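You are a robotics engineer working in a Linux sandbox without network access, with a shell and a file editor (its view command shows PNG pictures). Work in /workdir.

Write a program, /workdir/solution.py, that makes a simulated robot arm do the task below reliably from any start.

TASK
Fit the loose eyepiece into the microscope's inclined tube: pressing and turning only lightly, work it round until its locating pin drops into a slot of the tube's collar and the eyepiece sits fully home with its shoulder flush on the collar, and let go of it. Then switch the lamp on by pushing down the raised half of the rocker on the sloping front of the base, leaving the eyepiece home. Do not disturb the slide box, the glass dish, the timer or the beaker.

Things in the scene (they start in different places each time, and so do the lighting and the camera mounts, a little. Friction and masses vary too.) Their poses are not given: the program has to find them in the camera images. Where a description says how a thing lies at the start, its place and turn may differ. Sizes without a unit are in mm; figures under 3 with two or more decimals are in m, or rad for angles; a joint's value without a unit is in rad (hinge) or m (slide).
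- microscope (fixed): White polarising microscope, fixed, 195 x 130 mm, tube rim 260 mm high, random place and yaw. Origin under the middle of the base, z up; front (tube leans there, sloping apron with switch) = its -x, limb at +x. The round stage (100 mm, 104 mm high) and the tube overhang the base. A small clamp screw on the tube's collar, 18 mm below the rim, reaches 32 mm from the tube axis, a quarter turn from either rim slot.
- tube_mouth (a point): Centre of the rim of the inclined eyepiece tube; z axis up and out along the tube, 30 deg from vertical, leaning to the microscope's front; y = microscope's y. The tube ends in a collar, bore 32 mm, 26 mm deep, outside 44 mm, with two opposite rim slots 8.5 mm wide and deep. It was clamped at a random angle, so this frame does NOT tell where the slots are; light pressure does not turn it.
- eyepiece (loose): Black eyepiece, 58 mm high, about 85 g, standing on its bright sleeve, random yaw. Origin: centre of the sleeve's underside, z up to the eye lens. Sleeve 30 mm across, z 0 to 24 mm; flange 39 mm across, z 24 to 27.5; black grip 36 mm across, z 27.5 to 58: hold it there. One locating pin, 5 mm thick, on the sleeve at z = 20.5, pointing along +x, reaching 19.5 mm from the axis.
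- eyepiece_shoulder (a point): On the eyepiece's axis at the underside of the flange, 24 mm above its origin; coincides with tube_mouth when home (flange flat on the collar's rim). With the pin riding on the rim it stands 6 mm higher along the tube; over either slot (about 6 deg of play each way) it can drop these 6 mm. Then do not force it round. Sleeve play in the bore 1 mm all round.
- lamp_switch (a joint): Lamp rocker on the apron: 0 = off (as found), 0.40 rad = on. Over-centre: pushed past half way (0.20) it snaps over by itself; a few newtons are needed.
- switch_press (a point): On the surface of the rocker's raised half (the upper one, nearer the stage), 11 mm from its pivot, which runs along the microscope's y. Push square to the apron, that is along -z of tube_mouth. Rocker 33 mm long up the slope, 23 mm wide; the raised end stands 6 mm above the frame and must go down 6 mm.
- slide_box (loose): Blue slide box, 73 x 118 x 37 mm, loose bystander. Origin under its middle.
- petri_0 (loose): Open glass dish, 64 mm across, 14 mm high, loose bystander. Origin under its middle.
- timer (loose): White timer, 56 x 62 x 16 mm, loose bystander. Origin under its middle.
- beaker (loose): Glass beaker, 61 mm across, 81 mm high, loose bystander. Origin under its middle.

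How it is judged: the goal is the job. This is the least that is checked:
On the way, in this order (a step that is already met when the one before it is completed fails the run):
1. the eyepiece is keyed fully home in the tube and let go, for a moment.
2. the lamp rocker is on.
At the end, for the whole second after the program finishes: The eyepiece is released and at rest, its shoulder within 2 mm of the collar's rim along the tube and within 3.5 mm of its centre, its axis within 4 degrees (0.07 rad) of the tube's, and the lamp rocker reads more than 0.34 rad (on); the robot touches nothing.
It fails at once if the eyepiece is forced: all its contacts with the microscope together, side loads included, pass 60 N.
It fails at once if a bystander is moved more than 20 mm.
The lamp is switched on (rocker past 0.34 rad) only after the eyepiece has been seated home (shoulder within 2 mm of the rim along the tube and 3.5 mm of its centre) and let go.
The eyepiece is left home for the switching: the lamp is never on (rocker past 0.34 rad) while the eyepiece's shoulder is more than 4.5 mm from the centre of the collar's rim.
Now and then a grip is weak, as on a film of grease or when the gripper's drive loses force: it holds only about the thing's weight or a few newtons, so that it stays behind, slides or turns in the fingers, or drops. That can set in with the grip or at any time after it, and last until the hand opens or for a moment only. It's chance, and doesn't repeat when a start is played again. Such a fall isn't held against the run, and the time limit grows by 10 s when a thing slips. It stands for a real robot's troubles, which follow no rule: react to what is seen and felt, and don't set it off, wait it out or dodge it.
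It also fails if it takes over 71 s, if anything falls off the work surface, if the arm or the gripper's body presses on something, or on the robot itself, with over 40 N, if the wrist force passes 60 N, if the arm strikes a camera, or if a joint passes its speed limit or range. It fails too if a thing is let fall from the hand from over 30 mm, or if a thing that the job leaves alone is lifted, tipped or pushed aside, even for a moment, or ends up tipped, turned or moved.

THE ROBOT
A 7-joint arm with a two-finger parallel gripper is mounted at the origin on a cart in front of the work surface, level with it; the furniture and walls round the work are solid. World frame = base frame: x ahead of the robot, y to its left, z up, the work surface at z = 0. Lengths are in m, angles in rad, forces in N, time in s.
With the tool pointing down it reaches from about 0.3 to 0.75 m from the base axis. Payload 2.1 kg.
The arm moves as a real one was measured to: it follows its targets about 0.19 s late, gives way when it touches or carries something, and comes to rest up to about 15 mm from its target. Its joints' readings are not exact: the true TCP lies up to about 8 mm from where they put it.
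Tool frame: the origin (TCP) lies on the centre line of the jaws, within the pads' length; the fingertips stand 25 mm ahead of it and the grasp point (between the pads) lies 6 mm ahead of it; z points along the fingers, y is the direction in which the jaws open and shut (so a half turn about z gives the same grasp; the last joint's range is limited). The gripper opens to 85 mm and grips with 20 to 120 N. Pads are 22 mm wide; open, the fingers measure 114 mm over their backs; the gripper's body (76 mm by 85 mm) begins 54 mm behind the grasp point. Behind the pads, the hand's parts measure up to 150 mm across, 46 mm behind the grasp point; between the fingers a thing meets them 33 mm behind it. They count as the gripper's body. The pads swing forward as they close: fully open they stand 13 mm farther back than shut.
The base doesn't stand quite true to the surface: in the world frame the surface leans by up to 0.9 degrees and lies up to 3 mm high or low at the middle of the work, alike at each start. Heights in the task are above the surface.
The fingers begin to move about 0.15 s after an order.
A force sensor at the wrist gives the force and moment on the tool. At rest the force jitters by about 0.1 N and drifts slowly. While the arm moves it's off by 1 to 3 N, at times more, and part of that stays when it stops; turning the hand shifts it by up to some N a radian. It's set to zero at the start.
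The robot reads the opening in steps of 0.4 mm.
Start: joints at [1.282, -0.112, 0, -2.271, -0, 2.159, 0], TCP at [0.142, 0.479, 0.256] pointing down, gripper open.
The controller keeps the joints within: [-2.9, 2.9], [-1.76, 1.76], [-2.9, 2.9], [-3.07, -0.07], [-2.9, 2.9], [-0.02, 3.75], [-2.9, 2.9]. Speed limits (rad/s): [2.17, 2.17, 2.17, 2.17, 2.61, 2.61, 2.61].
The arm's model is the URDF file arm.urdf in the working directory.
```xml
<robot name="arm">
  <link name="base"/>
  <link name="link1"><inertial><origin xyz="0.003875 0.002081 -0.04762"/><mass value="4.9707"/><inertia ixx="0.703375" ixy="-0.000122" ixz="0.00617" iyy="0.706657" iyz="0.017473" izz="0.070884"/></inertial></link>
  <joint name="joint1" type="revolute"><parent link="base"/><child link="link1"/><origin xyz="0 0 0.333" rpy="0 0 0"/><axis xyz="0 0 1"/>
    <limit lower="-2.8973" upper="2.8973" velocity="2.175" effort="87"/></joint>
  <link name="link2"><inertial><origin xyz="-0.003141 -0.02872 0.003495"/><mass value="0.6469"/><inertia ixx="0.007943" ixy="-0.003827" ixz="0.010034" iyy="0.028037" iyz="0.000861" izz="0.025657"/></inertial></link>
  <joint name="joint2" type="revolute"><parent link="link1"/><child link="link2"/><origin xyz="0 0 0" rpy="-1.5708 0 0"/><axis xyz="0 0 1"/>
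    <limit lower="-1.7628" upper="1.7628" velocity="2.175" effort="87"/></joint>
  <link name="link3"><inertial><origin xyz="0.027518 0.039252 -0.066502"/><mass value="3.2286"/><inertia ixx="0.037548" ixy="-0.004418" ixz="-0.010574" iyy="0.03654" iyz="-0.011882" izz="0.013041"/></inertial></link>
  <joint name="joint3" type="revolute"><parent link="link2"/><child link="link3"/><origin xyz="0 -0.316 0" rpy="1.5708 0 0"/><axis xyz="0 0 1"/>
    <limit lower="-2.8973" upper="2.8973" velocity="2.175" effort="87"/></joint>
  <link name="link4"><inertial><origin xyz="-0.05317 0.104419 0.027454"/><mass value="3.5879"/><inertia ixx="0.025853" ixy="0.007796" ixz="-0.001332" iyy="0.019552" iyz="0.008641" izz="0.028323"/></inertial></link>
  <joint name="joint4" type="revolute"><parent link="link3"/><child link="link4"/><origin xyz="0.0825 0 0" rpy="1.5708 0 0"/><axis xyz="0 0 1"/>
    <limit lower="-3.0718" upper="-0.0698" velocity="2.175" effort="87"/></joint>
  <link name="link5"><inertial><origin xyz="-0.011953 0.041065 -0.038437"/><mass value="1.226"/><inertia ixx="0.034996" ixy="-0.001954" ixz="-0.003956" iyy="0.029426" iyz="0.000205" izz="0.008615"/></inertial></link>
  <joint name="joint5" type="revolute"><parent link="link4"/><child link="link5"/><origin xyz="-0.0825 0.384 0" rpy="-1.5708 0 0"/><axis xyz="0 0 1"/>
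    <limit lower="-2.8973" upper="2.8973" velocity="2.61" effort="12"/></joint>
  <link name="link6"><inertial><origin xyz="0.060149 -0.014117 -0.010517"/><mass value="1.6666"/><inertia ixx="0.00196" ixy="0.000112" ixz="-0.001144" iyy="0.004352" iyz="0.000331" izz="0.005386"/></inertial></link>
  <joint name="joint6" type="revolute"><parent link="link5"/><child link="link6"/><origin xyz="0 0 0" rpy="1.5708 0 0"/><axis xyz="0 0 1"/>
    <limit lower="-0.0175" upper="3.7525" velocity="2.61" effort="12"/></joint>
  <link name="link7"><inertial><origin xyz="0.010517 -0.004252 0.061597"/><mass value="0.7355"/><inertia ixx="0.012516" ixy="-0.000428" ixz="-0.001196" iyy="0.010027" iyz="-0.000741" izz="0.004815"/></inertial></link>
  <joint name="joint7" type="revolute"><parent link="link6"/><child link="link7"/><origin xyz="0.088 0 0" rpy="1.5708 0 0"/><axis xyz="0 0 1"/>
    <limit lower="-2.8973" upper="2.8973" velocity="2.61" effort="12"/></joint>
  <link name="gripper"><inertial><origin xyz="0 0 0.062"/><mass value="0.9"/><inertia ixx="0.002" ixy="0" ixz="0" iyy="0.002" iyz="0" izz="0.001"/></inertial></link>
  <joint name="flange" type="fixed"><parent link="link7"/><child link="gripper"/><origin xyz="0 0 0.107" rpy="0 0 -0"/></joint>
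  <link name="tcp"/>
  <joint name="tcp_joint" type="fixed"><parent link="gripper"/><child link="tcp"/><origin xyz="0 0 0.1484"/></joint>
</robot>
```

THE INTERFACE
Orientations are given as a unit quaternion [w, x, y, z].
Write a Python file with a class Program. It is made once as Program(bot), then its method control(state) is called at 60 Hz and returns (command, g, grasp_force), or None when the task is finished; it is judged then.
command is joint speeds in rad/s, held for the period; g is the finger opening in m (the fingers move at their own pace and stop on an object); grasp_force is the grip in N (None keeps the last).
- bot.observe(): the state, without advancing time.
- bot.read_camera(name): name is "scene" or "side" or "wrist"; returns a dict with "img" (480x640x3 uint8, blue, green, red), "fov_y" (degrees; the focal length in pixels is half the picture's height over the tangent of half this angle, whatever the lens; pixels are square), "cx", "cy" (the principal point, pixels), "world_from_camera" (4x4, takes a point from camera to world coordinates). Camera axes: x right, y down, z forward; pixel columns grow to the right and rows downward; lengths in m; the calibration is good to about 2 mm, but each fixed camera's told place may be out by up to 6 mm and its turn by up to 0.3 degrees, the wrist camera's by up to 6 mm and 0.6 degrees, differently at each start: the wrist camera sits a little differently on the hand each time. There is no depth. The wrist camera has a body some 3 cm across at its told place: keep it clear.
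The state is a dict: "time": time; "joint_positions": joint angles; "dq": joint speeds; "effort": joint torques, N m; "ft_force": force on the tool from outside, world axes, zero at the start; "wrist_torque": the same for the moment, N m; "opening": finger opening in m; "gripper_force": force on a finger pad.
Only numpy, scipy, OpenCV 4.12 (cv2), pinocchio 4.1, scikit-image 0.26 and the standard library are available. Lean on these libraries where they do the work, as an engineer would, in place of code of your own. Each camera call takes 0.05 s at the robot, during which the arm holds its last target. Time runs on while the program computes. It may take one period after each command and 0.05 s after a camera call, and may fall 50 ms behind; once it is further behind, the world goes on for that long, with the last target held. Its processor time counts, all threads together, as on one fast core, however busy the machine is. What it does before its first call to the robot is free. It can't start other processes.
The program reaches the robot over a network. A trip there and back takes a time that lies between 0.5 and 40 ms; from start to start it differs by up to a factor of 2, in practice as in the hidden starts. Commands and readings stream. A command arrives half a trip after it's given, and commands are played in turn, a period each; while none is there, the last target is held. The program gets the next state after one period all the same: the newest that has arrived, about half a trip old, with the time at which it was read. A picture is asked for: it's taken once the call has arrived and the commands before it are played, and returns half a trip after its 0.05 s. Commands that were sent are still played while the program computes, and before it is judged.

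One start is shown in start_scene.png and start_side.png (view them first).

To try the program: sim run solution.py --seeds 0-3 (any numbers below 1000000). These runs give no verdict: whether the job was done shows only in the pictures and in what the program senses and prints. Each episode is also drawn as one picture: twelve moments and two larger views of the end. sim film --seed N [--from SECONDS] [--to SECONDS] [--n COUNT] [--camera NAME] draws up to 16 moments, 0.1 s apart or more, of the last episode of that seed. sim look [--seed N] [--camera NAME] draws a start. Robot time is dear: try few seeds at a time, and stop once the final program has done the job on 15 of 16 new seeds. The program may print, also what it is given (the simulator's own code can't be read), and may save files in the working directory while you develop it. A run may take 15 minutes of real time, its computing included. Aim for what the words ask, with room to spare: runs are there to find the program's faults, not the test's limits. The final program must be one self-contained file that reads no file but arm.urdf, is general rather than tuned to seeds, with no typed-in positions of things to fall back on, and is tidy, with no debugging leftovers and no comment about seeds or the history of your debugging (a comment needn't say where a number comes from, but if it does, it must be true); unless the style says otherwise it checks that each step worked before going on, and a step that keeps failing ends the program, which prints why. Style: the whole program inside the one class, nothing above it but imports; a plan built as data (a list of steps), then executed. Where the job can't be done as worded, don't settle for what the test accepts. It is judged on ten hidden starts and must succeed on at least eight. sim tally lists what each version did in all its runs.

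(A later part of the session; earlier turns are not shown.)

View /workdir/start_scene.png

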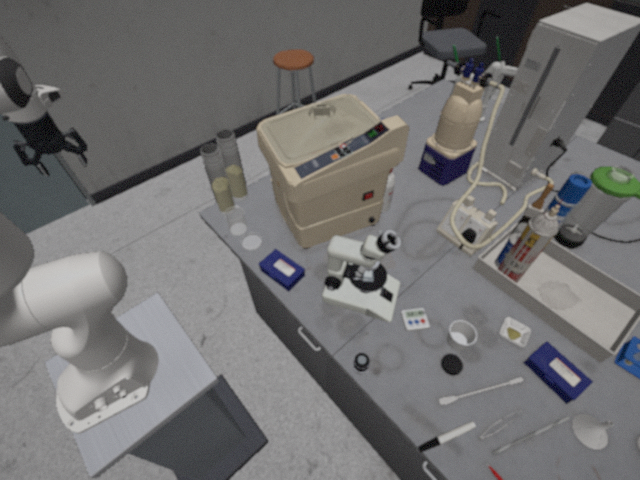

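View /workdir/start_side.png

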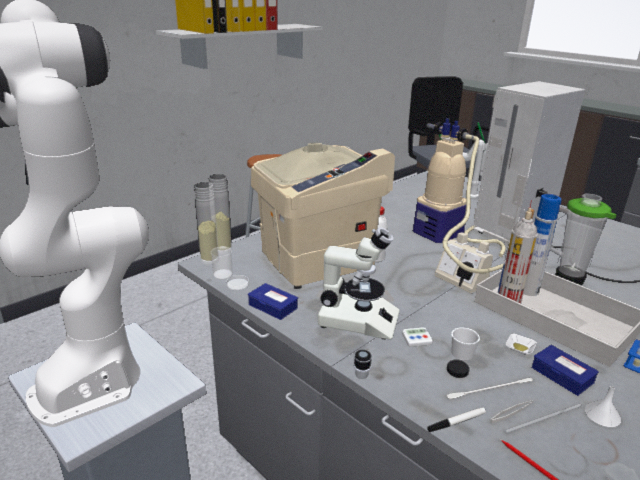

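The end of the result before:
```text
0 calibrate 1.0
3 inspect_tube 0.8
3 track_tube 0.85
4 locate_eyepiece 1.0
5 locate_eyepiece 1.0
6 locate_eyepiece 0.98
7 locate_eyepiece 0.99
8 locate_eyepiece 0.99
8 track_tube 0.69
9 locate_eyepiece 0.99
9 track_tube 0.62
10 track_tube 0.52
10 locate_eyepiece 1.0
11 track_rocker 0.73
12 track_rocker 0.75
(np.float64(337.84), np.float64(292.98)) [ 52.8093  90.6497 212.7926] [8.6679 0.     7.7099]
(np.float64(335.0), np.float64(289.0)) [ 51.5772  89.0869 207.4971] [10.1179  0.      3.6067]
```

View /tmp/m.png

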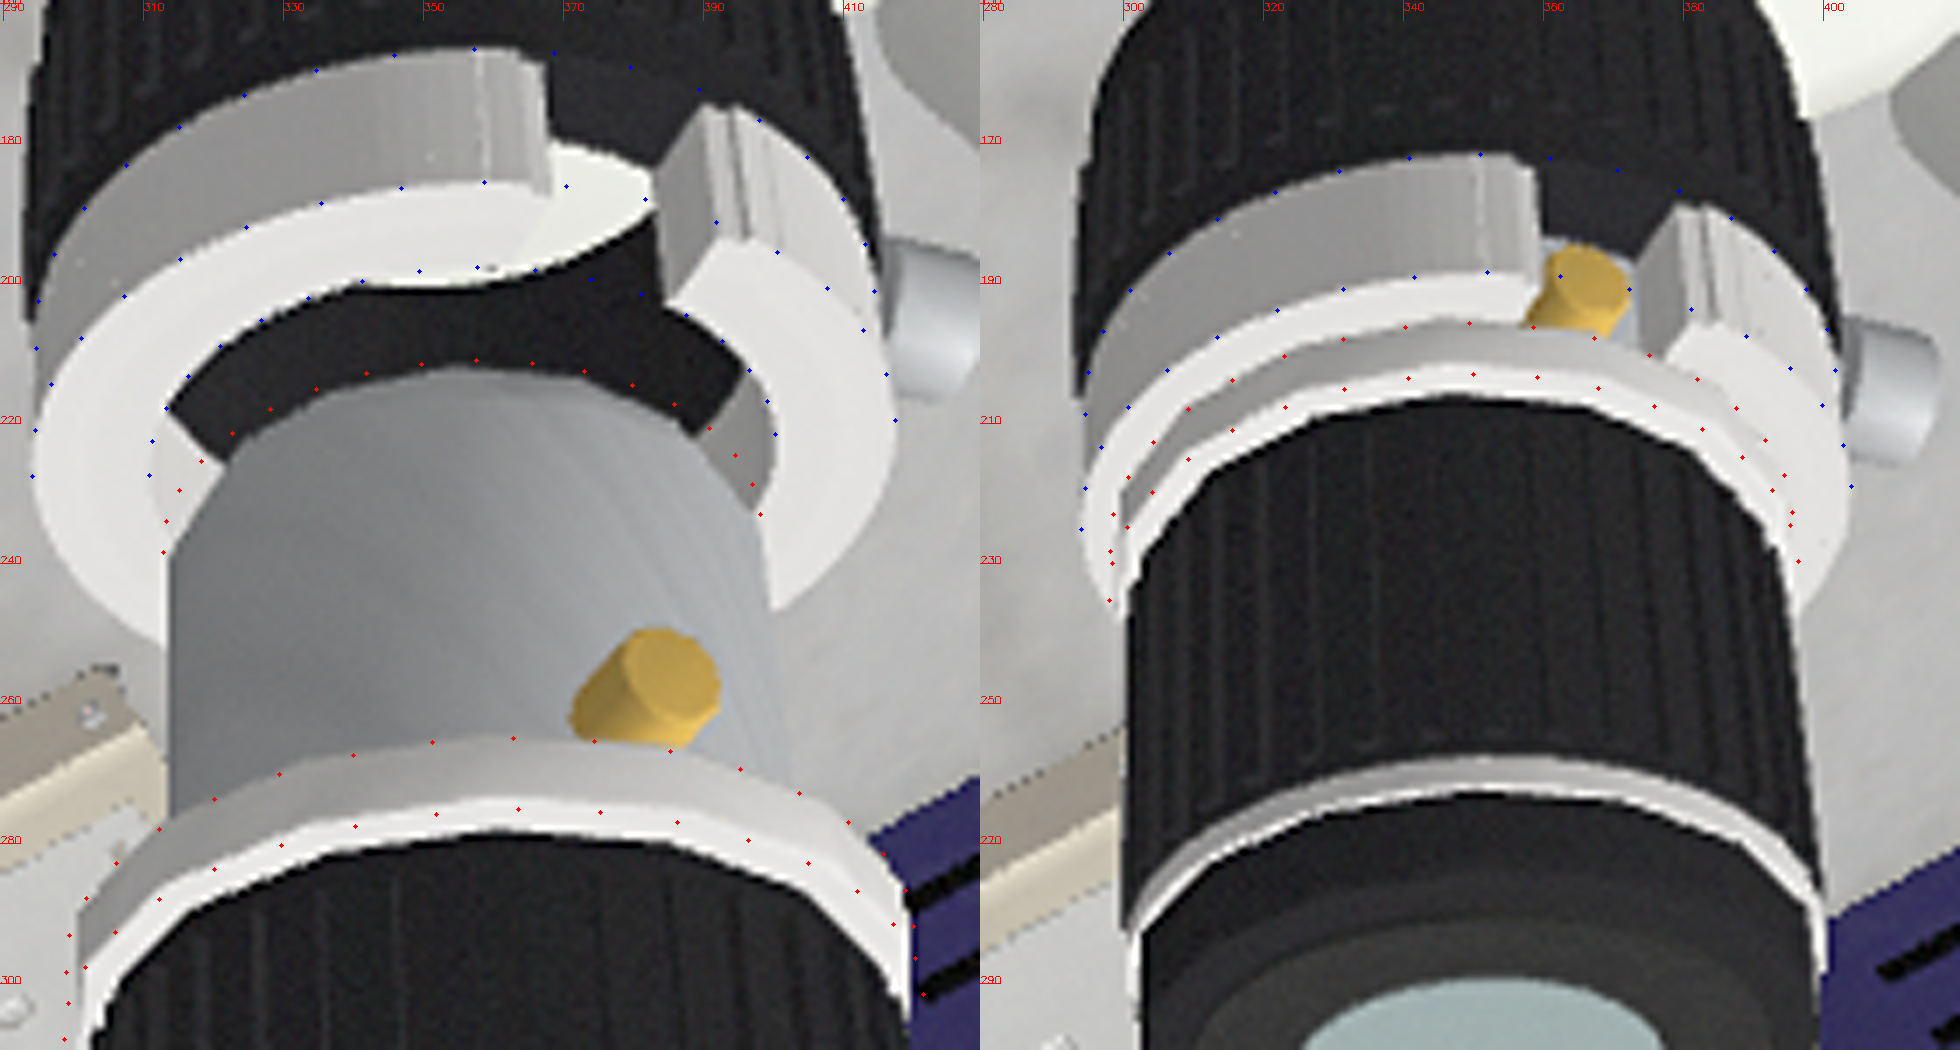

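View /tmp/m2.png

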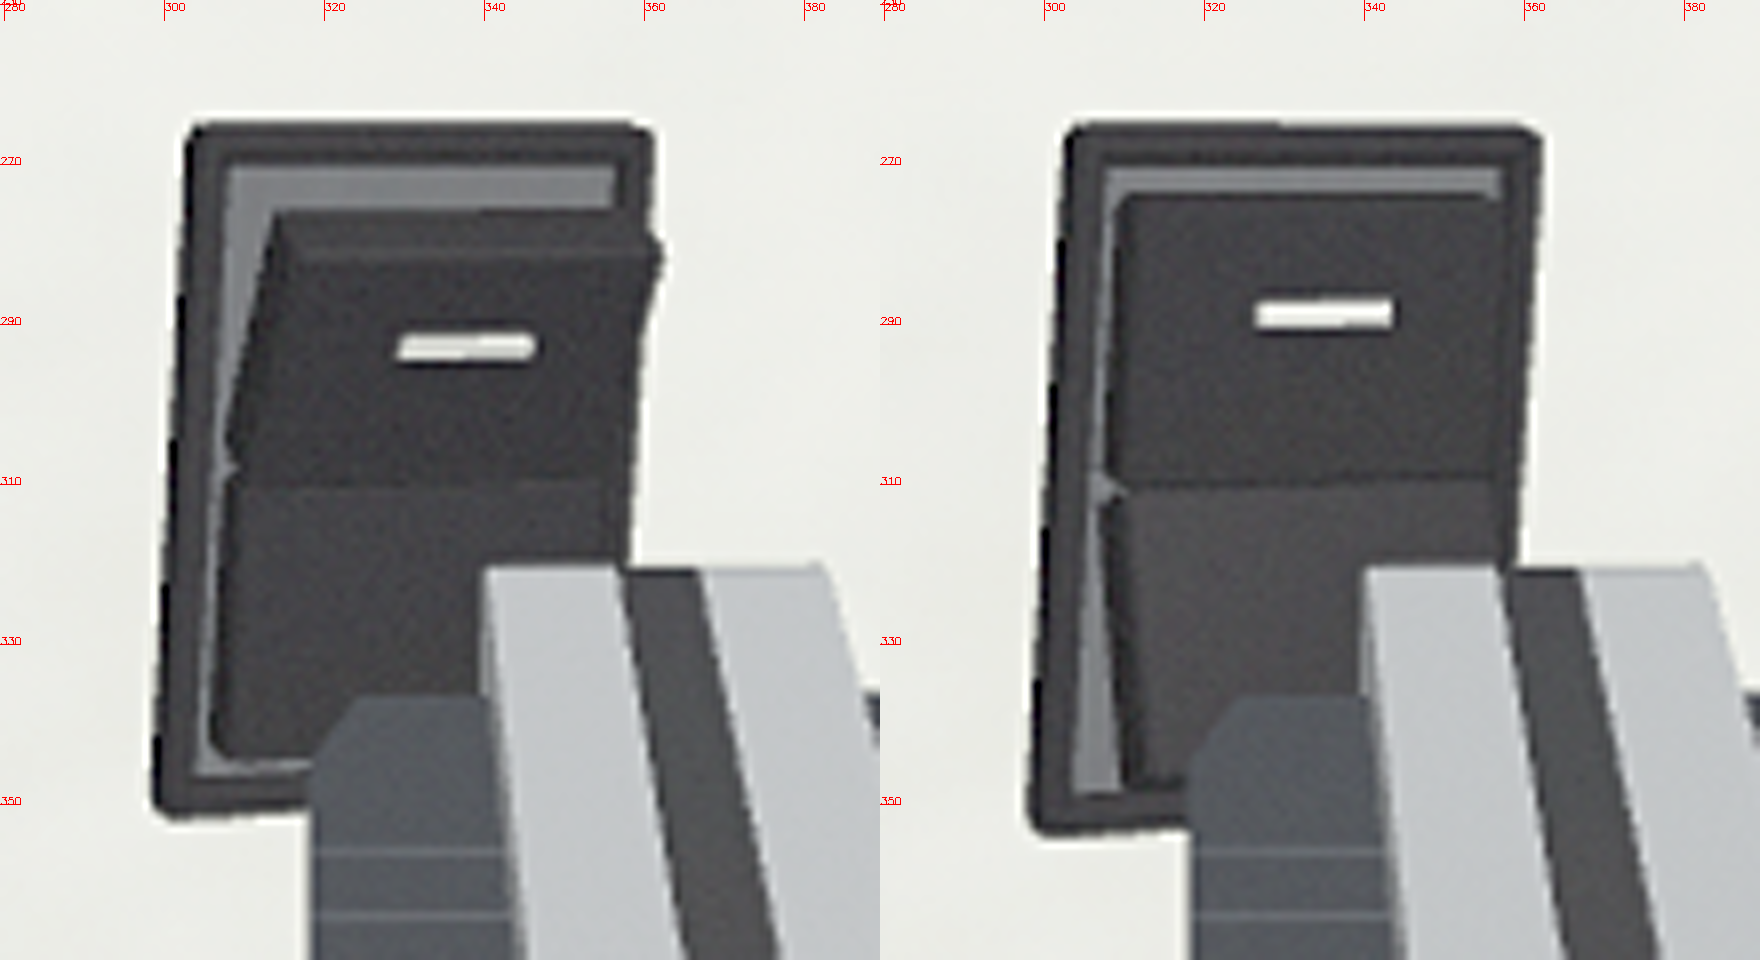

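```bash
cd /workdir/dev; cat > t13.py <<'E'
from vis import *
D=pickle.load(open(glob.glob('/workdir/data/run_768380509*')[0],'rb'))
I=[(D['views'][n],T) for n,E,T,m,w in D['fits'] if w=='locate_eyepiece']
def model(s,a): return [arc(s[5],s[6],0,350,36,1),arc(s[0],s[1],a-70,a+70,24,1),arc(s[2],s[3],a-70,a+70,24,-1),arc(s[4],27.5,a-70,a+70,24,-1),arc(19.25,27.5,a-75,a+75,30,1),arc(19.25,24,a-75,a+75,30,1)]
s=np.array([18.3,51.3,17.67,53,17.68,9.5,58.5]);O=[]
for v,T in I:
    C=np.linalg.inv(v['pose'])@T@Tr(0,0,-.0005);g=gray(v['img']);a=az(C);E=np.vstack(model(s,a));uv,n,off,ok=find(g,K(v),C,E,2.5)
    E2=E.copy();E2[:,3:]*=-1;uv2,n2,off2,ok2=find(g,K(v),C,E2,2);tg=uv+n*off[:,None];m=(~ok)&ok2&(np.arange(len(E))>=138);tg[m]=(uv2+n2*off2[:,None])[m];ok|=m
    O.append((C,K(v),a,tg,n,ok));print(ok[108:138].sum(),ok[138:].sum())
def f(v):
    R=[]
    for p,(C,Km,a,tg,n,ok) in zip(v[7:].reshape(-1,5),O): R+=[np.arcsinh(2*((pj(Km,C@se3([*p,0]),np.vstack(model(v[:7],a))[:,:3])-tg)*n).sum(1)[ok])]
    return np.concatenate(R)
for fix in (1e-3,100):
  r=least_squares(lambda v:np.r_[f(v),fix*(v[5]-9.5)],np.r_[s,np.zeros(5*len(O))],x_scale='jac',max_nfev=60);print(r.x[:7],r.cost);print(r.x[7:].reshape(-1,5)*[1e3,1e3,1e3,57,57])
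E
python3 t13.py
```

```text
30 30
30 23
30 29
30 29
24 30
26 30
25 23
[18.3469 51.422  17.7215 53.1414 17.1832  9.5002 58.7088] 296.7686769636906
[[ 0.0066  0.0837 -0.4337 -0.0179  0.3019]
 [ 0.1615  0.0677 -0.1944  0.0882 -0.1809]
 [-0.0647 -0.1914 -0.4227 -0.0421 -0.2105]
 [-0.3756 -0.2023 -0.3486  0.0287 -0.0788]
 [-0.7007 -0.4348 -0.4099 -0.1105  0.0299]
 [-0.7057 -0.4215 -0.4092 -0.0957  0.0405]
 [-0.0629 -0.2884 -0.3346 -0.1493 -0.1856]]
[18.3468 51.4217 17.7214 53.1412 17.1832  9.5    58.7084] 296.7686619260362
[[ 0.0056  0.0834 -0.4321 -0.0176  0.3014]
 [ 0.1624  0.0687 -0.1921  0.0878 -0.1804]
 [-0.0638 -0.191  -0.4211 -0.0424 -0.21  ]
 [-0.3747 -0.2018 -0.3476  0.0285 -0.0783]
 [-0.6999 -0.4344 -0.409  -0.1107  0.0304]
 [-0.7049 -0.4211 -0.4083 -0.0959  0.041 ]
 [-0.0617 -0.288  -0.3332 -0.1496 -0.1852]]
```

```bash
cd /workdir; cp solution.py dev/v1.py; python3 - <<'E'
s=open('solution.py').read()
def rep(a,b,n=1):
    global s
    assert s.count(a)>=1,a
    s=s.replace(a,b)
def sect(a,b,new):
    global s
    i=s.index(a);j=s.index(b,i);s=s[:i]+new+s[j:]

sect('        self.state = self.ref = self.target','    def control(self','''        self.state = self.ref = self.target = self.past = self.start_turn = None
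        self.opening, self.grip = self.WIDE, self.GRIP_FORCE
        self.integral, self.preload = np.zeros(7), np.zeros(3)
        self.touching = False
        self.bias_fit = [1e-2 * np.eye(3), np.zeros(3)]
        self.tare, self.forces = np.zeros(3), deque([np.zeros(3)], 8)

        self.told_mount = self.mount = None   # the wrist camera in the tool frame
        self.first_views = None               # the fixed cameras' pictures at the start
        self.mouth = self.slot = None         # the tube's frame; a slot's angle in it
        self.eyepiece = None                  # the eyepiece's frame in the world, when loose
        self.held = None                      # its frame in the tool's, when gripped
        self.pin_known = False                # whether that frame's x axis is along the pin
        self.free_spot = None                 # where it stood at the start
        self.regripped = False
        self.push_force = self.SWITCH_FORCE
        self.place = "start"
        self.task = self.execute(self.make_plan())

    # ------------------------------------------------------------------ plan

    def make_plan(self):
        """The steps, each with the eyepiece's place in which it applies and its number of tries.

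        Places: "lost"; "lying" or "standing" on the bench; in the "hand", or "askew" in it so
        that it must be gripped anew; held in the "bore"; loose in the "tube"; "home".
        """
        rows = [
            ("calibrate the wrist camera", self.calibrate, "start", 2),
            ("find the microscope", self.find_microscope, "start", 2),
            ("inspect the tube", self.inspect_tube, "start", 2),
            ("find the eyepiece", self.find_eyepiece, "start", 1),
            ("look for it in the tube", self.search_tube, "lost", 1),
            ("look for it on the bench", self.search_bench, "lost", 3),
            ("raise it", self.raise_lying, "lying", 3),
            ("stand it on the bench", self.stand_up, "askew", 2),
            ("find the pin", self.find_pin, "standing", 3),
            ("pick it up", self.pick_up, "standing", 4),
            ("carry it to the tube", self.carry, "hand", 4),
            ("slide it in", self.slide_in, "hand", 5),
            ("grip it in the tube", self.grip_in_tube, "tube", 2),
            ("work it home", self.work_home, "bore", 3),
            ("let go", self.let_go, "bore", 3),
            ("switch the lamp on", self.switch_on, "home", 3),
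        ]
        return [SimpleNamespace(name=n, run=r, place=p, tries=t) for n, r, p, t in rows]

    def execute(self, plan):
        """Runs the steps that apply. After a failure that has moved the eyepiece elsewhere, it
        takes up the plan at the first step for that place; after any other, it tries again."""
        index = 0
        while index < len(plan):
            step = plan[index]
            index += 1
            if step.place != self.place:
                continue
            trouble = yield from self.guarded(step.run())
            print(f"{self.state['time']:5.1f} s  {step.name}: {trouble or 'done'}")
            if trouble:
                step.tries -= 1
                if step.tries == 0:
                    print(f"Giving up, cannot {step.name}: {trouble}")
                    return
                same = step.place == self.place
                index = index - 1 if same else [other.place for other in plan].index(self.place)

    def guarded(self, step):
        """Runs a step, but backs off along the way it came if the hand meets a large force."""
        trail = deque(maxlen=30)
        while np.linalg.norm(np.mean(self.forces, 0) - self.tare) < self.FORCE_LIMIT:
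            trail.append(self.state["joint_positions"])
            try:
                yield next(step)
            except StopIteration as end:
                return end.value
        self.unload()
        start, back = self.ref, trail[0] if trail else self.ref
        for u in self.ramp(0.8):
            self.ref = start + u * (back - start)
            yield
        return "the hand met something hard"

''')
rep('''    SEAT_FORCE, SWITCH_FORCE = 3.5, 7.
''','''    SEAT_FORCE, SWITCH_FORCE, FORCE_LIMIT = 3.5, 5., 25.
    TURN_RATE = np.radians(10)  # while the pin rides on the rim
''')
rep("        self.overview = views = self.fixed_views()","        self.first_views = views = self.fixed_views()")
rep('''        yield
        views, self.overview = self.overview or self.fixed_views(), None
        parts''','''        yield
        spot = self.standing_spot(self.first_views)
        if spot is None:
            return "no standing eyepiece in the pictures"
        self.eyepiece = self.free_spot = self.shift(*spot)
        self.place = "standing"

    def standing_spot(self, views):
        """Where both cameras see a light lens in a black barrel, or None."""
        parts''')
rep('''"""Places the standing eyepiece roughly: a light lens in a black barrel."""''','''"""Places the standing eyepiece roughly from the fixed cameras."""''')
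rep('''        spots = self.bench_spots(0.003)
        spots = spots[self.distance(spots + (0, 0, 0.03)) > 0.015]
''','''        spots = self.open_spots(0.003)
''')
rep('''        if total[i, j] < 1.3:
            return "no standing eyepiece in the pictures"
        self.eyepiece = self.shift(*(first[i] + second[j]) / 2)
''','''        return (first[i] + second[j]) / 2 if total[i, j] > 1.3 else None
''')
# move standing_spot to the fixed-camera section
i=s.index('    def standing_spot');j=s.index('    def inspect_tube');blk=s[i:j];s=s[:i]+s[j:]
i=s.index('    def find_eyepiece');j=s.index('    def inspect_tube');fe=s[i:j];s=s[:i]+s[j:]
rep('    def find_pin(self):',fe+'''    def search_tube(self):
        """If the eyepiece was lost over the tube, looks whether it has dropped in."""
        self.opening = self.AJAR
        if np.linalg.norm(self.in_tube(self.tool())) < 0.1:
            yield from self.draw_back()
            yield from self.check_tube()

    def search_bench(self):
        """Clears the fixed cameras' view, finds what has changed and takes a close look at it."""
        self.opening, self.pin_known = self.WIDE, False
        pan = np.arctan2(self.mouth[1, 3], self.mouth[0, 3]) + 0.7
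        folded = np.array([pan, -0.45, 0, -2.15, 0, 1.7, 0.5 * self.ref[6]])
        if not (yield from self.go_to_best([(0, folded)])):
            return "the arm cannot get out of the way"
        yield from self.settle(0.01)
        views = self.fixed_views()
        spot = self.changed_spot(views)
        spot = self.standing_spot(views) if spot is None else spot
        if spot is None:
            return "the eyepiece is nowhere to be seen"
        options = [self.rate(self.viewpoint(self.shift(*spot), side, slant, 0.29, 0.3))
                   for side, slant in self.grid(np.radians(range(0, 360, 30)), [0.3, 0.6])]
        if not (yield from self.go_to_best([(c + 0.5 * self.duration(q), q) for c, q in options], 0.1)):
            return "the eyepiece is out of reach"
        view = yield from self.look()
        self.eyepiece = self.shift(*spot)
        if self.track_lying(view, spot):
            self.place = "lying"
        elif self.track_standing(view, 0.045):
            self.place = "standing"
        else:
            return "the eyepiece neither lies on its side nor stands on its sleeve"

    def raise_lying(self):
        """Grips the fallen eyepiece leaning towards its lens, so that it can be stood up."""
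        options = []
        for slant, roll in self.grid(np.radians([55, 65, 75]), [0, np.pi]):
            hand = (self.shift(0, 0, 0.044) @ self.turn("y", slant + np.pi) @ self.turn("z", roll)
                    @ self.shift(0, 0, -0.017))
            cost, q = self.rate_approach(self.eyepiece @ hand, 0.085)
            if cost < np.inf:
                cost += min(option[0] for option in self.stand_options(hand))
                options.append((cost + 0.3 * self.duration(q), q, hand))
        chosen = yield from self.go_to_best(options)
        if not chosen:
            return "it lies where it cannot be gripped"
        view = yield from self.look()
        before = self.eyepiece
        if not self.track_lying(view, self.moved(before, np.array([[0, 0, 0.04]]))[0]):
            self.place = "lost"
            return "it has rolled away"
        if np.linalg.norm(self.eyepiece[:3, 3] - before[:3, 3]) > 0.012:
            return "it is still rolling"
        yield from self.take(chosen[2], "askew")
        yield from self.glide(self.shift(0, 0, 0.09) @ self.fk(self.ref), 0.9)
        if not self.gripping():
            return self.lose()

    def stand_up(self):
        """Sets the eyepiece down on its sleeve where it stood at the start."""
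        chosen = yield from self.go_to_best(self.stand_options(np.linalg.inv(self.held)))
        if not chosen:
            return "the bench cannot be reached with this grip"
        if not self.gripping():
            return self.lose()
        return (yield from self.set_down(chosen[2]))

    def find_pin(self):''')
sect('    def find_pin(self):','    # ------------------------------------------------------------------ choosing','''    def find_pin(self):
        """Looks at the standing eyepiece from one side after another until the pin shows."""
        self.opening = self.WIDE
        unseen = np.radians(np.arange(0, 360, 5))
        for attempt in range(4):
            if self.pin_known:
                return None
            foot = self.shift(*self.eyepiece[:3, 3])
            options = []
            for side in np.radians(np.arange(0, 360, 15)):
                gain = np.sum(np.cos(unseen - side) > 0.2)
                poses = [self.shift(0, 0, 0.055) @ foot @ self.turn("z", side) @ self.grip_pose]
                if attempt:
                    poses += [self.viewpoint(foot @ self.shift(0, 0, 0.02), side, 0.72, far, 0.6)
                              for far in (0.25, 0.32)]
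                for cost, q in map(self.rate, poses if gain else []):
                    options.append((cost + 0.3 * self.duration(q) - 0.15 * gain, q, side))
            chosen = yield from self.go_to_best(options)
            if not chosen:
                break
            view = yield from self.look()
            if not self.track_standing(view, 0.025):
                self.place = "lost"
                return "the eyepiece does not stand where it should"
            unseen = unseen[np.cos(unseen - chosen[2]) <= 0.2]
        return None if self.pin_known else "the pin does not show"

    def pick_up(self):
        """Grips from a side from which the pin can be turned over a slot, and lifts."""
        options = []
        for side in np.radians(np.arange(0, 360, 10)):
            hand = self.turn("z", side) @ self.grip_pose
            cost, q = self.rate_approach(self.eyepiece @ hand, 0.055)
            if cost < np.inf:
                cost += min(option[0] for option in self.slot_options(hand))
                pin_hidden = np.cos(side) < 0.25
                options.append((cost + 0.3 * self.duration(q) + 0.7 * pin_hidden, q, hand))
        chosen = yield from self.go_to_best(options)
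        if not chosen:
            return "no grip lets the pin reach a slot"
        view = yield from self.look()
        if not self.track_standing(view, 0.012):
            return self.lose()
        yield from self.take(chosen[2], "hand")
        gripped = self.held
        yield from self.glide(self.shift(0, 0, 0.075) @ self.fk(self.ref), 0.9)
        view = yield from self.look(0.005)
        if not self.track_held(view):
            self.lose()
            self.opening = self.WIDE
            yield from self.wait(0.5)
            view = yield from self.look()
            if self.track_standing(view, 0.025):
                self.place = "standing"
            return "it stayed behind"
        if np.linalg.norm(self.held[:3, 3] - gripped[:3, 3]) > 0.005:
            return (yield from self.set_down(self.eyepiece)) or "it slid in the fingers"

    def carry(self):
        """Brings the sleeve over the mouth with the pin towards a slot."""
        chosen = yield from self.go_to_best(self.slot_options(np.linalg.inv(self.held)))
        if not chosen:
            self.place = "askew"
            return "no slot can be reached with this grip"
        self.slot, self.regripped = chosen[2], False
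        view = yield from self.look()
        if not self.track_held(view):
            return self.lose()
        collar = self.collar_edges(view, self.mouth)
        mouth = self.scan(view, collar, self.shifted(view, self.mouth, 0.009, 0.0007, 0.004))
        if not self.track_tube(view, mouth, 0.005, 0.01):
            return "the collar is not seen"

    def slide_in(self):
        """Lines the sleeve up on the bore by eye and presses it in lightly."""
        for _ in range(3):
            pose = self.on_axis(0.005) @ np.linalg.inv(self.held)
            if self.rate(pose, self.ref, fingers=False)[0] == np.inf:
                self.place = "askew"
                return "it has turned too far in the fingers"
            yield from self.glide(pose)
            view = yield from self.look(0.0003)
            if not self.track_held(view):
                return self.lose()
            self.track_tube(view, self.mouth, 0.002, 0.003)
            if np.hypot(*self.in_tube(view.tool @ self.held)[:2]) < 0.0005:
                break
        self.zero_force()
        yield from self.press(self.mouth, self.held, self.HOME - 0.002, self.SEAT_FORCE)
        depth = yield from self.measure_depth()
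        if depth is None:
            return self.lose()
        if depth > -0.008:
            yield from self.glide(self.on_axis(0.005) @ np.linalg.inv(self.held))
            self.touching = False
            return "the sleeve caught on the rim"
        self.place = "bore"

    def grip_in_tube(self):
        """Takes a fresh grip on the eyepiece as it sits loose in the tube."""
        side = np.arctan2(*(np.linalg.inv(self.eyepiece) @ self.tool() @ self.mount)[1::-1, 3])
        self.regripped = True
        yield from self.take(self.turn("z", side) @ self.grip_pose, "bore")
        self.touching = True
        if (yield from self.measure_depth()) is None:
            return self.lose()

    def work_home(self):
        """Turns the pin along the rim under light pressure until it drops into the slot."""
        for sweep in (0, 0.4, -0.4, None):
            frame = self.tool() @ self.held
            if self.in_tube(frame)[2] < self.RIDING - 0.002:
                return None
            if sweep is None:
                break
            self.grip = self.LIGHT_GRIP
            x, y, _ = self.in_tube(frame)
            self.slot += np.pi * (frame[:3, 0] @ self.on_axis(0)[:3, 0] < 0)
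            pose = self.mouth @ self.shift(x, y, self.RIDING + 0.0015) @ self.turn("z", self.slot)
            if self.rate(pose @ np.linalg.inv(self.held), self.ref, fingers=False)[0] == np.inf:
                break
            yield from self.glide(pose @ np.linalg.inv(self.held))
            yield from self.wait(0.15)
            yield from self.press(self.mouth, self.held, self.HOME - 0.002, self.SEAT_FORCE, sweep)
            if (yield from self.measure_depth()) is None:
                return self.lose()
        if not self.regripped:
            yield from self.let_go()
            return "the pin does not drop"
        self.grip = self.GRIP_FORCE
        yield from self.glide(self.shift(*0.05 * self.mouth[:3, 2]) @ self.fk(self.ref), 1.2)
        self.touching, self.pin_known, self.place = False, False, "askew"
        return "the pin does not drop with a fresh grip either"

    def let_go(self):
        """Opens the hand, draws it back and checks that the eyepiece sits flush."""
        yield from self.release()
        yield from self.draw_back()
        yield from self.check_tube()
        if self.place != "home":
            return "the eyepiece is not home"

    def switch_on(self):
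        """Pushes the rocker's raised half with the shut fingertips, square to the apron."""
        def spot(height):
            return self.mouth @ self.rocker @ self.shift(0.011, 0, height)

        self.opening = 0.
        chosen = yield from self.go_to_best(self.push_options())
        if not chosen:
            return "the rocker cannot be reached"
        hand = chosen[2]
        view = yield from self.look()
        if not self.track_rocker(view):
            return "the rocker is not seen"
        yield from self.glide(spot(0.022) @ hand, 0.9)
        yield from self.settle(0.001)
        self.zero_force()
        yield from self.press(spot(0), np.linalg.inv(hand), -0.002, self.push_force)
        self.unload()
        yield from self.glide(spot(0.022) @ hand, 0.5)
        self.touching = False
        yield from self.glide(spot(0) @ hand @ self.stand_off, 0.8)
        view = yield from self.look()
        if not (self.track_rocker(view) and self.rocker_is_on(view)):
            self.push_force += 3
            return "the rocker has not snapped over"

    # ------------------------------------------------------------------ handling

    def gripping(self):
        return self.state["opening"] > 0.025

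    def lose(self):
        self.held, self.place, self.touching = None, "lost", False
        return "the eyepiece has got away"

    def take(self, hand, place):
        """Moves the open hand to `hand` on the loose eyepiece and shuts it."""
        self.opening = self.AJAR
        yield from self.glide(self.eyepiece @ hand, 1.0)
        yield from self.settle(0.001)
        self.touching, self.opening, self.grip = True, 0., self.GRIP_FORCE
        yield from self.wait(0.55)
        self.touching, self.held, self.place = False, np.linalg.inv(hand), place

    def release(self):
        self.eyepiece = self.tool() @ self.held
        self.unload()
        self.held, self.opening = None, self.AJAR
        yield from self.wait(0.45)
        self.touching = False

    def set_down(self, foot):
        """Lowers the eyepiece until its sleeve is felt on the bench, lets go and rises."""
        yield from self.glide(self.shift(0, 0, 0.01) @ foot @ np.linalg.inv(self.held), 0.8)
        yield from self.settle(0.002)
        self.zero_force()
        yield from self.press(foot, self.held, -0.012, 2.5)
        gripping = self.gripping()
        yield from self.release()
        self.place, self.pin_known = "standing", False
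        yield from self.glide(self.shift(0, 0, 0.08) @ self.fk(self.ref), 0.8)
        if not gripping:
            return self.lose()

    def draw_back(self):
        """Takes the open hand off the tube, to where the camera sees the whole collar."""
        rise = max(0., 0.05 - self.in_tube(self.fk(self.ref))[2])
        goal = self.shift(*rise * self.mouth[:3, 2]) @ self.fk(self.ref) @ self.shift(0, 0, -0.03)
        yield from self.glide(goal, 0.8)

    def check_tube(self):
        """Looks whether the loose eyepiece is home, merely in the tube, or not there."""
        view = yield from self.look()
        self.track_tube(view, self.mouth, 0.001, 0.002, covered=True)
        self.place = "lost"
        for height in (self.HOME, self.RIDING, -0.01):
            frame, match = self.locate_eyepiece(view, self.on_axis(height), 0.008)
            x, y, z = self.in_tube(frame)
            if match > 0.6 and np.hypot(x, y) < 0.004:
                flush = z < self.HOME + 0.0013 and frame[:3, 2] @ self.mouth[:3, 2] > np.cos(0.05)
                self.eyepiece, self.place = self.face_pin(view, frame), "home" if flush else "tube"
                return

    def measure_depth(self):
        """Stops pressing; the sleeve's height over the rim as seen, or None if it is gone."""
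        self.unload()
        yield from self.wait(0.1)
        view = yield from self.snapshot()
        if not self.track_held(view):
            return None
        self.track_tube(view, self.mouth, 0.001, 0.002, covered=True)
        return self.in_tube(view.tool @ self.held)[2]

''')
rep('''    def push_options(self):''','''    def stand_options(self, hand):
        """(cost, joints over the free spot, eyepiece frame on it) with the tool at `hand`."""
        options = []
        for yaw in np.radians(np.arange(0, 360, 20)):
            foot = self.free_spot @ self.turn("z", yaw)
            cost, q = self.rate_approach(foot @ hand, 0.08)
            options.append((cost + 0.5 * self.duration(q), q, foot))
        return options

    def push_options(self):''')
rep("away = hand @ self.shift(0, 0, -0.07)","away = hand @ self.stand_off")
rep("        self.grip_pose = (","        self.stand_off = self.shift(0.022, 0, -0.07)\n        self.grip_pose = (")
rep('''    def rate(self, pose, seed=None, fingers=True):
        """(cost, joints) of a tool pose; the cost is infinite if it is out of reach or blocked."""
        if self.clearance(self.hand_spheres(pose, fingers)) > 0.005:
            q = self.solve(pose, seed)
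            if q is not None:
                return self.strain(q) + self.crowding(self.clearance(self.spheres(q, fingers))), q
        return np.inf, self.ref
''','''    def rate_approach(self, pose, height):
        """(cost, joints `height` above it) of a tool pose at the bench."""
        cost, q = self.rate(pose, fingers=False, floor=0.018)
        if cost == np.inf or np.min(self.gaps(self.hand_spheres(pose))) < 0.003:
            return np.inf, self.ref
        more, q = self.rate(self.shift(0, 0, height) @ pose, q)
        return cost + more, q

    def rate(self, pose, seed=None, fingers=True, floor=CLUTTER):
        """(cost, joints) of a tool pose; the cost is infinite if it is out of reach or blocked."""
        if self.clearance(self.hand_spheres(pose, fingers), floor) > 0.005:
            q = self.solve(pose, seed)
            if q is not None:
                return self.strain(q) + self.crowding(self.clearance(self.spheres(q, fingers), floor)), q
        return np.inf, self.ref
''')
rep('''    def clearance(self, balls):
        room = np.minimum(self.distance(balls[:, :3]), balls[:, 2] - self.CLUTTER)
        return np.min(room - balls[:, 3])
''','''    def clearance(self, balls, floor=CLUTTER):
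        return np.min(np.minimum(self.gaps(balls), balls[:, 2] - balls[:, 3] - floor))

    def gaps(self, balls):
        return self.distance(balls[:, :3]) - balls[:, 3]
''')
rep("self.SOLIDS if self.seated else","self.SOLIDS if self.place == \"home\" else")
sect('    def close_on(self','    def unload(self','''    def press(self, frame, tip, depth, force, sweep=0.):
        """Pushes `tip` (a frame in the tool's) down the z axis of `frame` until it gets to `depth`
        or stalls under `force`. Below the frame's origin it gives way sideways.

        Once stalled, it turns slowly by up to `sweep` about the axis. When it starts to sink
        again it turns only the little more that brings the pin to the middle of the slot.
        """
        axes, into_frame, hand = frame[:3, :3], np.linalg.inv(frame), np.linalg.inv(tip)
        pose = into_frame @ self.fk(self.ref) @ tip
        heights = deque([np.inf], 15)
        load = speed = 0.
        left, riding = abs(sweep), None
        for _ in range(480):
            felt = self.force() @ axes
            height = (into_frame @ self.tool() @ tip)[2, 3]
            heights.append(height)
            stalled = load > 0.85 * force and heights[0] - height < 0.0002
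            if stalled and riding is None:
                riding = height
            if riding is not None and height < riding - 0.001:
                left = min(left, 0.05) * (height > riding - 0.003)
            if height < depth or (stalled and left <= 0) or self.strain(self.ref, 0.05) == np.inf:
                return
            if riding is not None and left > 0 and height > self.HOME + 0.002:
                left -= self.TURN_RATE * self.DT
                pose[:3, :3] = self.turn("z", np.sign(sweep) * self.TURN_RATE * self.DT)[:3, :3] @ pose[:3, :3]
            elif riding is not None:
                left = 0
            speed = min(speed + 0.1 * self.DT, 0.016)
            pose[2, 3] = max(pose[2, 3] - speed * self.DT, min(pose[2, 3], height - 0.003))
            if height < -0.003:
                pose[:2, 3] += 0.0012 * self.DT * (felt[:2] - np.clip(felt[:2], -0.8, 0.8))
            load += (np.clip(felt[2] * (felt[2] > 0.8), 0, force) - load) * self.DT / 0.15
            self.touching = height < -0.001 or load > 0.3
            self.preload = -load * axes[:, 2]
            self.follow(frame @ pose @ hand)
            yield

''')
rep('''    def strain(self, q):''','''    def strain(self, q, margin=0.12):''')
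rep("if room.min() < 0.12 or q[3] > -0.8:","if room.min() < margin or q[3] > -0.56 - 2 * margin:")
rep('''        self.recent = getattr(self, "recent", deque(maxlen=8))
        self.recent.append(self.force() + self.tare)''','''        self.forces.append(self.force() + self.tare)''')
rep("np.mean(self.recent, 0)","np.mean(self.forces, 0)")
rep('''    def tone(self, view, blur):''','''    def open_spots(self, step):
        """Those clear of the microscope."""
        spots = self.bench_spots(step)
        return spots[self.distance(spots + (0, 0, 0.03)) > 0.015]

'''+blk+'''    def changed_spot(self, views):
        """Where something black has appeared on the bench since the start, or None."""
        spots = self.open_spots(0.004)
        barrel = [(-1, np.vstack([self.ring(8, 22, 0, 270, 4), (0, 0, 22)]))]
        scores = [self.tone_score(now, np.minimum(self.tone(now, 1.), 0)
                                  - np.minimum(self.tone(before, 1.), 0), barrel, spots)
                  for now, before in zip(views, self.first_views)]
        total = np.min(scores, 0) + 0.7 * np.max(scores, 0)
        return spots[total.argmax()] if total.max() > 0.55 else None

    def tone(self, view, blur):''')
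sect('    def look(self','    def track_rocker','''    def look(self, tolerance=0.002):
        yield from self.settle(tolerance)
        return (yield from self.snapshot())

    def snapshot(self):
        picture = self.bot.read_camera("wrist")
        tool = picture["world_from_camera"] @ np.linalg.inv(self.told_mount)
        view = self.make_view(picture, tool @ self.mount)
        view.tool = tool
        yield
        return view

    def track_tube(self, view, guess, shift, tilt, covered=False):
        """Refits `mouth` to the collar, the stage and the rocker's frame; False if they don't
        match. `shift` and `tilt` say how far off the guess may be."""
        collar = self.collar_edges(view, guess, covered)
        edges = np.vstack([collar, self.base_edges()])
        mouth, _ = self.fit(view, edges, guess, [shift] * 3 + [tilt] * 3, (6, 3, 2))
        if self.match(view, collar, mouth) < 0.35:
            return False
        self.mouth = mouth
        return True

''')
rep("self.track_tube(view, mouth, 0.03, 0.6)","self.track_tube(view, mouth, 0.005, 0.03)")
rep('''    def track_standing(self''','''    def rocker_is_on(self, view):
        """Whether the white mark on the rocker's upper half is seen down rather than raised."""
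        rocker = self.mouth @ self.rocker
        upper = self.project(view, self.moved(rocker, 1e-3 * self.grid([5, 14], [-8, 8], [3, 8])))
        mask = np.zeros(view.grey.shape, np.uint8)
        cv2.fillConvexPoly(mask, cv2.convexHull(np.round(upper).astype(np.int32)), 1)
        shades = view.grey[mask > 0]
        rows, columns = np.nonzero((mask > 0) & (view.grey > (np.median(shades) + shades.max()) / 2))
        off, on = self.project(view, self.moved(rocker, 1e-3 * np.array([(8.7, 0, 7.7), (10.1, 0, 3.6)])))
        return (np.array([columns.mean(), rows.mean()]) - off) @ (on - off) > 0.55 * np.sum((on - off) ** 2)

    def track_lying(self, view, near):
        """Refits `eyepiece` as lying with its barrel about `near`, with the frame's x axis up."""
        shade = np.log(view.grey ** 2 + 0.02)
        tone = cv2.GaussianBlur(np.clip((shade - np.median(shade)) / 0.7, -1, 0), (0, 0), 2)
        parts = [(-2, self.grid([-9, 0, 7, 15], [-13, 0, 13], [30])),
                 (1, self.grid([-9, 0, 9], [-25, 25], [19])),
                 (1, self.grid([-30, -20, 25], [-10, 10], [30]))]
        span = np.arange(-0.036, 0.037, 0.003)
        poses = self.grid(near[0] + span, near[1] + span, np.radians(np.arange(0, 360, 10)))
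        x, y, heading = poses[self.tone_score(view, tone, parts, poses).argmax()]
        results = []
        for way in heading + np.radians([0, 180, 90, 270]):
            guess = (self.shift(x, y, 0.019) @ self.turn("z", way + np.pi) @ self.turn("y", -np.pi / 2)
                     @ self.shift(0, 0, -0.042))
            swings = self.poses(np.zeros(3), np.outer(np.radians(np.arange(-15, 16, 5)), (1, 0, 0)))
            guesses = guess @ self.shift(0, 0, 0.042) @ swings @ self.shift(0, 0, -0.042)
            guesses = np.concatenate([self.shifted(view, g, 0.006, 0.001, 0.004) for g in guesses])
            frame = self.scan(view, self.lying_edges(view, guess), guesses, 1.5)
            results.append(self.fit(view, self.lying_edges(view, frame), frame,
                                    [0.004] * 3 + [0.08, 0.08, 1e-6]))
        frame, match = max(results, key=lambda result: result[1])
        if match < 0.6:
            return False
        self.eyepiece = frame
        return True

    def track_standing(self''')
sect('    def track_held(self','    def locate_eyepiece','''    def track_held(self, view):
        """Refits `held`, also if it has slid or swung; False if the fingers no longer hold it."""
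        if not self.gripping():
            return False
        frame, match = self.locate_eyepiece(view, view.tool @ self.held, 0.004)
        if match < 0.75:
            axis, across = self.held[:3, 2], np.cross((0, 1, 0), self.held[:3, 2])
            moves = self.grid(np.arange(-24, 14), np.arange(-9, 10), np.radians(np.arange(-40, 41, 5)))
            slips = self.poses(1e-3 * moves[:, :2] @ [axis, across], np.outer(moves[:, 2], (0, 1, 0)))
            guesses = view.tool @ self.shift(0, 0, 0.012) @ slips @ self.shift(0, 0, -0.012) @ self.held
            guess = self.scan(view, self.eyepiece_edges(view, view.tool @ self.held), guesses, 1.5)
            frame, match = max((frame, match), self.locate_eyepiece(view, guess, 0.002), key=lambda r: r[1])
        if match < 0.5:
            return False
        self.held = np.linalg.inv(view.tool) @ self.face_pin(view, frame)
        return True

''')
sect('    def collar_edges','    def rocker_edges','''    def collar_edges(self, view, mouth, covered=False):
        """The collar's bright ring; if `covered`, only what the eyepiece leaves in sight."""
        near = self.bearing(view, mouth)
        outside = [self.arc(22, -8.5, near, 65, 24, 1), self.arc(22, 0, near, 60, 20, 1)]
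        rest = [self.arc(16, 0, near, 90, 30, -1), self.arc(16, 0, near + 180, 70, 20, -1),
                self.arc(16, -8.5, near + 180, 60, 20, -1), self.arc(22, 0, near + 180, 80, 24, 1)]
        return np.vstack(outside if covered else outside + rest)

''')
sect('    def eyepiece_edges','    def scan(','''    def eyepiece_edges(self, view, frame):
        """The eye lens, then the near halves of the white band and of the flange's top."""
        near = self.bearing(view, frame)
        return np.vstack([self.arc(9.5, 58.7, 0, 175, 36, 1),
                          self.arc(18.35, 51.4, near, 70, 24, 1), self.arc(17.72, 53.15, near, 70, 24, -1),
                          self.arc(17.2, 27.5, near, 70, 24, -1), self.arc(19.25, 27.5, near, 70, 16, 1)])

    def lying_edges(self, view, frame):
        """The same seen from the side: the barrel's outline in place of the lens."""
        sides = np.vstack([self.line((0, 18, 50), (0, 18, 30), 14), self.line((0, -18, 30), (0, -18, 50), 14)])
        sides = self.moved_edges(self.turn("z", np.radians(self.bearing(view, frame))), sides)
        return np.vstack([sides, self.eyepiece_edges(view, frame)[36:-16]])

''')
open('solution.py','w').write(s)

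h=open('dev/hooks.txt').read()
h=h.replace("def track_tube(s,view,g,*a):","def track_tube(s,view,g,*a,**k):").replace("super().track_tube(view,g,*a)","super().track_tube(view,g,*a,**k)").replace("s.collar_edges(view,s.mouth)","s.collar_edges(view,s.mouth,**k)")
h=h.replace("        r=super().control(st)\n","""        try: r=super().control(st)
        except Exception:
            import traceback;traceback.print_exc();r=None
""").replace("        if r is None:\n","""        if r is None:
            gf=[round(l['gripper_force']) for l in s.log if l['held'] is not None][::30];print('gripF',gf,'Fmax %.1f'%max(np.linalg.norm(l['F']) for l in s.log))
""")
h+='''    def rocker_is_on(s,view):
        r=super().rocker_is_on(view);return r
    def track_rocker(s,view):
        old=s.mouth@s.rocker;r=super().track_rocker(view);s.say('rocker',r,(np.linalg.inv(old)@s.mouth@s.rocker)[:3,3]*1e3,'m %.2f'%s.fits[-1][3],'on',s.rocker_is_on(view));return r
    def track_lying(s,view,near):
        r=super().track_lying(view,near);s.say('lying',r,near*1e3,np.array([f[3] for f in s.fits[-4:]]),s.eyepiece[:3,3]*1e3,s.eyepiece[:3,2]);return r
'''
open('dev/hooks.txt','w').write(h)
E
cat > dev/wall.txt <<'E'

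_Q=Program
class Program(_Q):
    def slide_in(s):
        s.HOME=-.008;r=yield from super().slide_in();s.HOME=-.024
        base=s.fk(s.ref);v=yield from s.snapshot();a=np.radians(s.bearing(v,s.mouth));s.say('gamma',np.degrees(a));Rm=s.turn('z',a)[:3,:3]
        for d in ((1,0,0),(-1,0,0),(0,1,0),(0,-1,0)):
            s.touching=True;w=s.mouth[:3,:3]@Rm@d;yield from s.glide(s.shift(*w*.004)@base,.7);yield from s.wait(.4);v=yield from s.snapshot()
            _P.track_held(s,v);s.say('wall',d,Rm.T@s.in_tube(v.tool@s.held)*1e3,s.force()@s.mouth[:3,:3]@Rm)
        yield from s.glide(base,.6);s.place='bore'
E
dev/go.sh 1-2 dev/wall.txt
```

```text
seed 1: ran (41.06 s, 0.57 s of it while the program computed)
  peaks (forces smoothed over 0.04 s; joint_speed as a share of its limit): {'wrist_N': 8.04, 'joint_speed': 0.72}
  printed:
      0.0 s  calibrate the wrist camera: done
      0.1 s  find the microscope: done
          2.7 tube True [-6.54  4.67  1.63] [-0.34 -0.39 -2.89] m 0.92
      2.7 s  inspect the tube: done
      2.8 s  find the eyepiece: done
     12.1 s  find the pin: done
          20.2 held [0.34 0.29 1.46] pitch 0.3 pinbear -67.0 m 0.98
     20.2 s  pick it up: done
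          22.0 held [-2.6   0.4   4.91] pitch 2.4 pinbear -67.5 m 0.98
          22.0 tube True [ 1.66 -0.64 -2.87] [ 0.36 -0.7  -0.1 ] m 0.75 rel [-1.94  0.98 26.66]
     22.0 s  carry it to the tube: done
          23.2 held [-2.61  0.41  4.89] pitch 2.5 pinbear -67.0 m 0.98
          23.2 tube True [-0.12 -0.04  0.32] [0.01 0.05 0.04] m 0.55 rel [ 0.02 -0.29  4.66]
          24.3 press end [ -0.09   0.64 -10.06] Fmax [0.71 0.57 0.59] F [-0.07  0.13  0.54] None
          24.5 held [-2.6   0.38  4.89] pitch 2.5 pinbear -67.5 m 0.98
          24.5 tube True [-0.11 -0.05  0.04] [-0.01  0.02  0.02] m 0.91 rel [  0.26   0.78 -12.15]
          24.5 gamma 80.00097406774026
          25.7 wall (1, 0, 0) [ 1.15 -0.12 -9.81] [-2.12  0.34  0.14]
          26.9 wall (-1, 0, 0) [-1.24 -0.5  -9.82] [1.49 0.6  0.01]
          28.1 wall (0, 1, 0) [ 0.44  1.26 -9.95] [-0.23 -0.89 -0.03]
          29.3 wall (0, -1, 0) [ 0.26 -1.3  -9.91] [-1.6   3.8  -0.05]
     30.0 s  slide it in: done
          31.6 press end [  0.09   0.45 -23.68] Fmax [1.04 0.96 4.66] F [0.17 0.84 4.66] None
          31.8 held [-2.65  0.39  4.9 ] pitch 2.9 pinbear -66.9 m 0.99
          31.8 tube True [ 0.07 -0.01  0.16] [-0.02 -0.    0.03] m 0.95 rel [  0.11   0.57 -23.7 ]
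     31.8 s  work it home: done
          33.2 tube True [-0.2   0.64 -0.25] [ 0.03 -0.03 -0.01] m 0.93
          33.2 in tube [ -1.04  -0.15 -23.81] tilt 0.4 m 0.99
     33.2 s  let go: done
          35.5 rocker True [-0.29 -4.95  0.28] m 0.92 on False
          38.2 press end [0.77 0.21 4.91] Fmax [3.84 4.24 9.13] F [2.07 1.45 7.11] None
          39.7 rocker True [-0.01 -0.13 -0.06] m 0.92 on True
     39.7 s  switch the lamp on: done
    gripF [46, 46, 46, 46, 46, 49, 49, 49, 49, 49, 49, 49, 49, 49, 49, 49, 49, 49, 49, 49, 49, 49, 49, 49, 50] Fmax 15.7
    log 332541787
seed 2: ran (35.94 s, 0.61 s of it while the program computed)
  peaks (forces smoothed over 0.04 s; joint_speed as a share of its limit): {'wrist_N': 7.4, 'joint_speed': 0.72}
  printed:
      0.0 s  calibrate the wrist camera: done
      0.1 s  find the microscope: done
          2.9 tube True [-13.17   4.51   6.37] [-1.29  0.3  -4.45] m 0.66
      2.9 s  inspect the tube: done
      2.9 s  find the eyepiece: done
     10.1 s  find the pin: done
          15.6 held [-0.05  0.55  0.96] pitch 0.4 pinbear 174.8 m 0.94
     15.6 s  pick it up: done
          17.6 held [0.22 0.55 1.35] pitch 0.6 pinbear 174.7 m 0.87
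          17.6 tube True [ 0.87 -1.16  0.66] [-0.27 -0.02  0.12] m 0.56 rel [-3.25  1.01 26.24]
     17.6 s  carry it to the tube: done
          18.5 held [0.23 0.56 1.36] pitch 0.6 pinbear 174.7 m 0.87
          18.5 tube True [ 0.17 -0.06 -0.17] [ 0.02  0.04 -0.03] m 0.40 rel [-0.26 -0.03  5.39]
          19.6 press end [  0.11  -0.13 -10.01] Fmax [0.36 0.5  0.6 ] F [-0.29  0.34  0.05] None
          19.8 held [0.18 0.57 1.3 ] pitch 0.6 pinbear 174.7 m 0.87
          19.8 tube True [ 0.07 -0.11 -0.1 ] [-0.   -0.   -0.01] m 0.52 rel [  0.09   0.26 -11.69]
          19.9 gamma 12.468953635466857
          21.1 wall (1, 0, 0) [ 0.69  0.15 -9.61] [-2.82 -0.03 -0.36]
          22.3 wall (-1, 0, 0) [-2.15 -0.21 -9.78] [0.86 0.53 0.13]
          23.4 wall (0, 1, 0) [-0.33  1.26 -9.02] [-1.01 -2.7  -0.3 ]
          24.6 wall (0, -1, 0) [-0.51 -1.24 -9.79] [-0.45  1.54  0.34]
     25.3 s  slide it in: done
          26.9 press end [ -0.14  -1.06 -24.  ] Fmax [0.8  0.96 4.67] F [0.07 0.88 4.67] None
          27.1 held [0.21 0.56 1.36] pitch 0.8 pinbear 174.7 m 0.87
          27.1 tube True [ 0.23 -0.08 -0.3 ] [-0.01  0.01  0.  ] m 0.52 rel [ -0.43  -1.04 -23.57]
     27.1 s  work it home: done
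          28.6 tube True [-0.56  0.4   0.5 ] [ 0.01 -0.   -0.02] m 0.50
          28.6 in tube [ -1.56  -0.27 -23.57] tilt 0.9 m 0.90
     28.6 s  let go: done
          30.5 rocker True [ 3.44  0.71 -8.02] m 0.98 on False
          33.0 press end [0.65 0.17 7.01] Fmax [2.64 4.18 9.42] F [1.07 1.74 7.09] None
          34.6 rocker True [-0.05 -0.37 -0.25] m 0.96 on True
     34.6 s  switch the lamp on: done
    gripF [48, 48, 48, 48, 48, 48, 48, 48, 48, 48, 48, 48, 48, 48, 48, 48, 48, 48, 48, 48, 48, 48, 48, 48, 48] Fmax 9.9
    log 332570347
seed 1 drawn, picture: /workdir/pics/film_22_1.png
seed 2 drawn, picture: /workdir/pics/film_22_2.png
2 run
```

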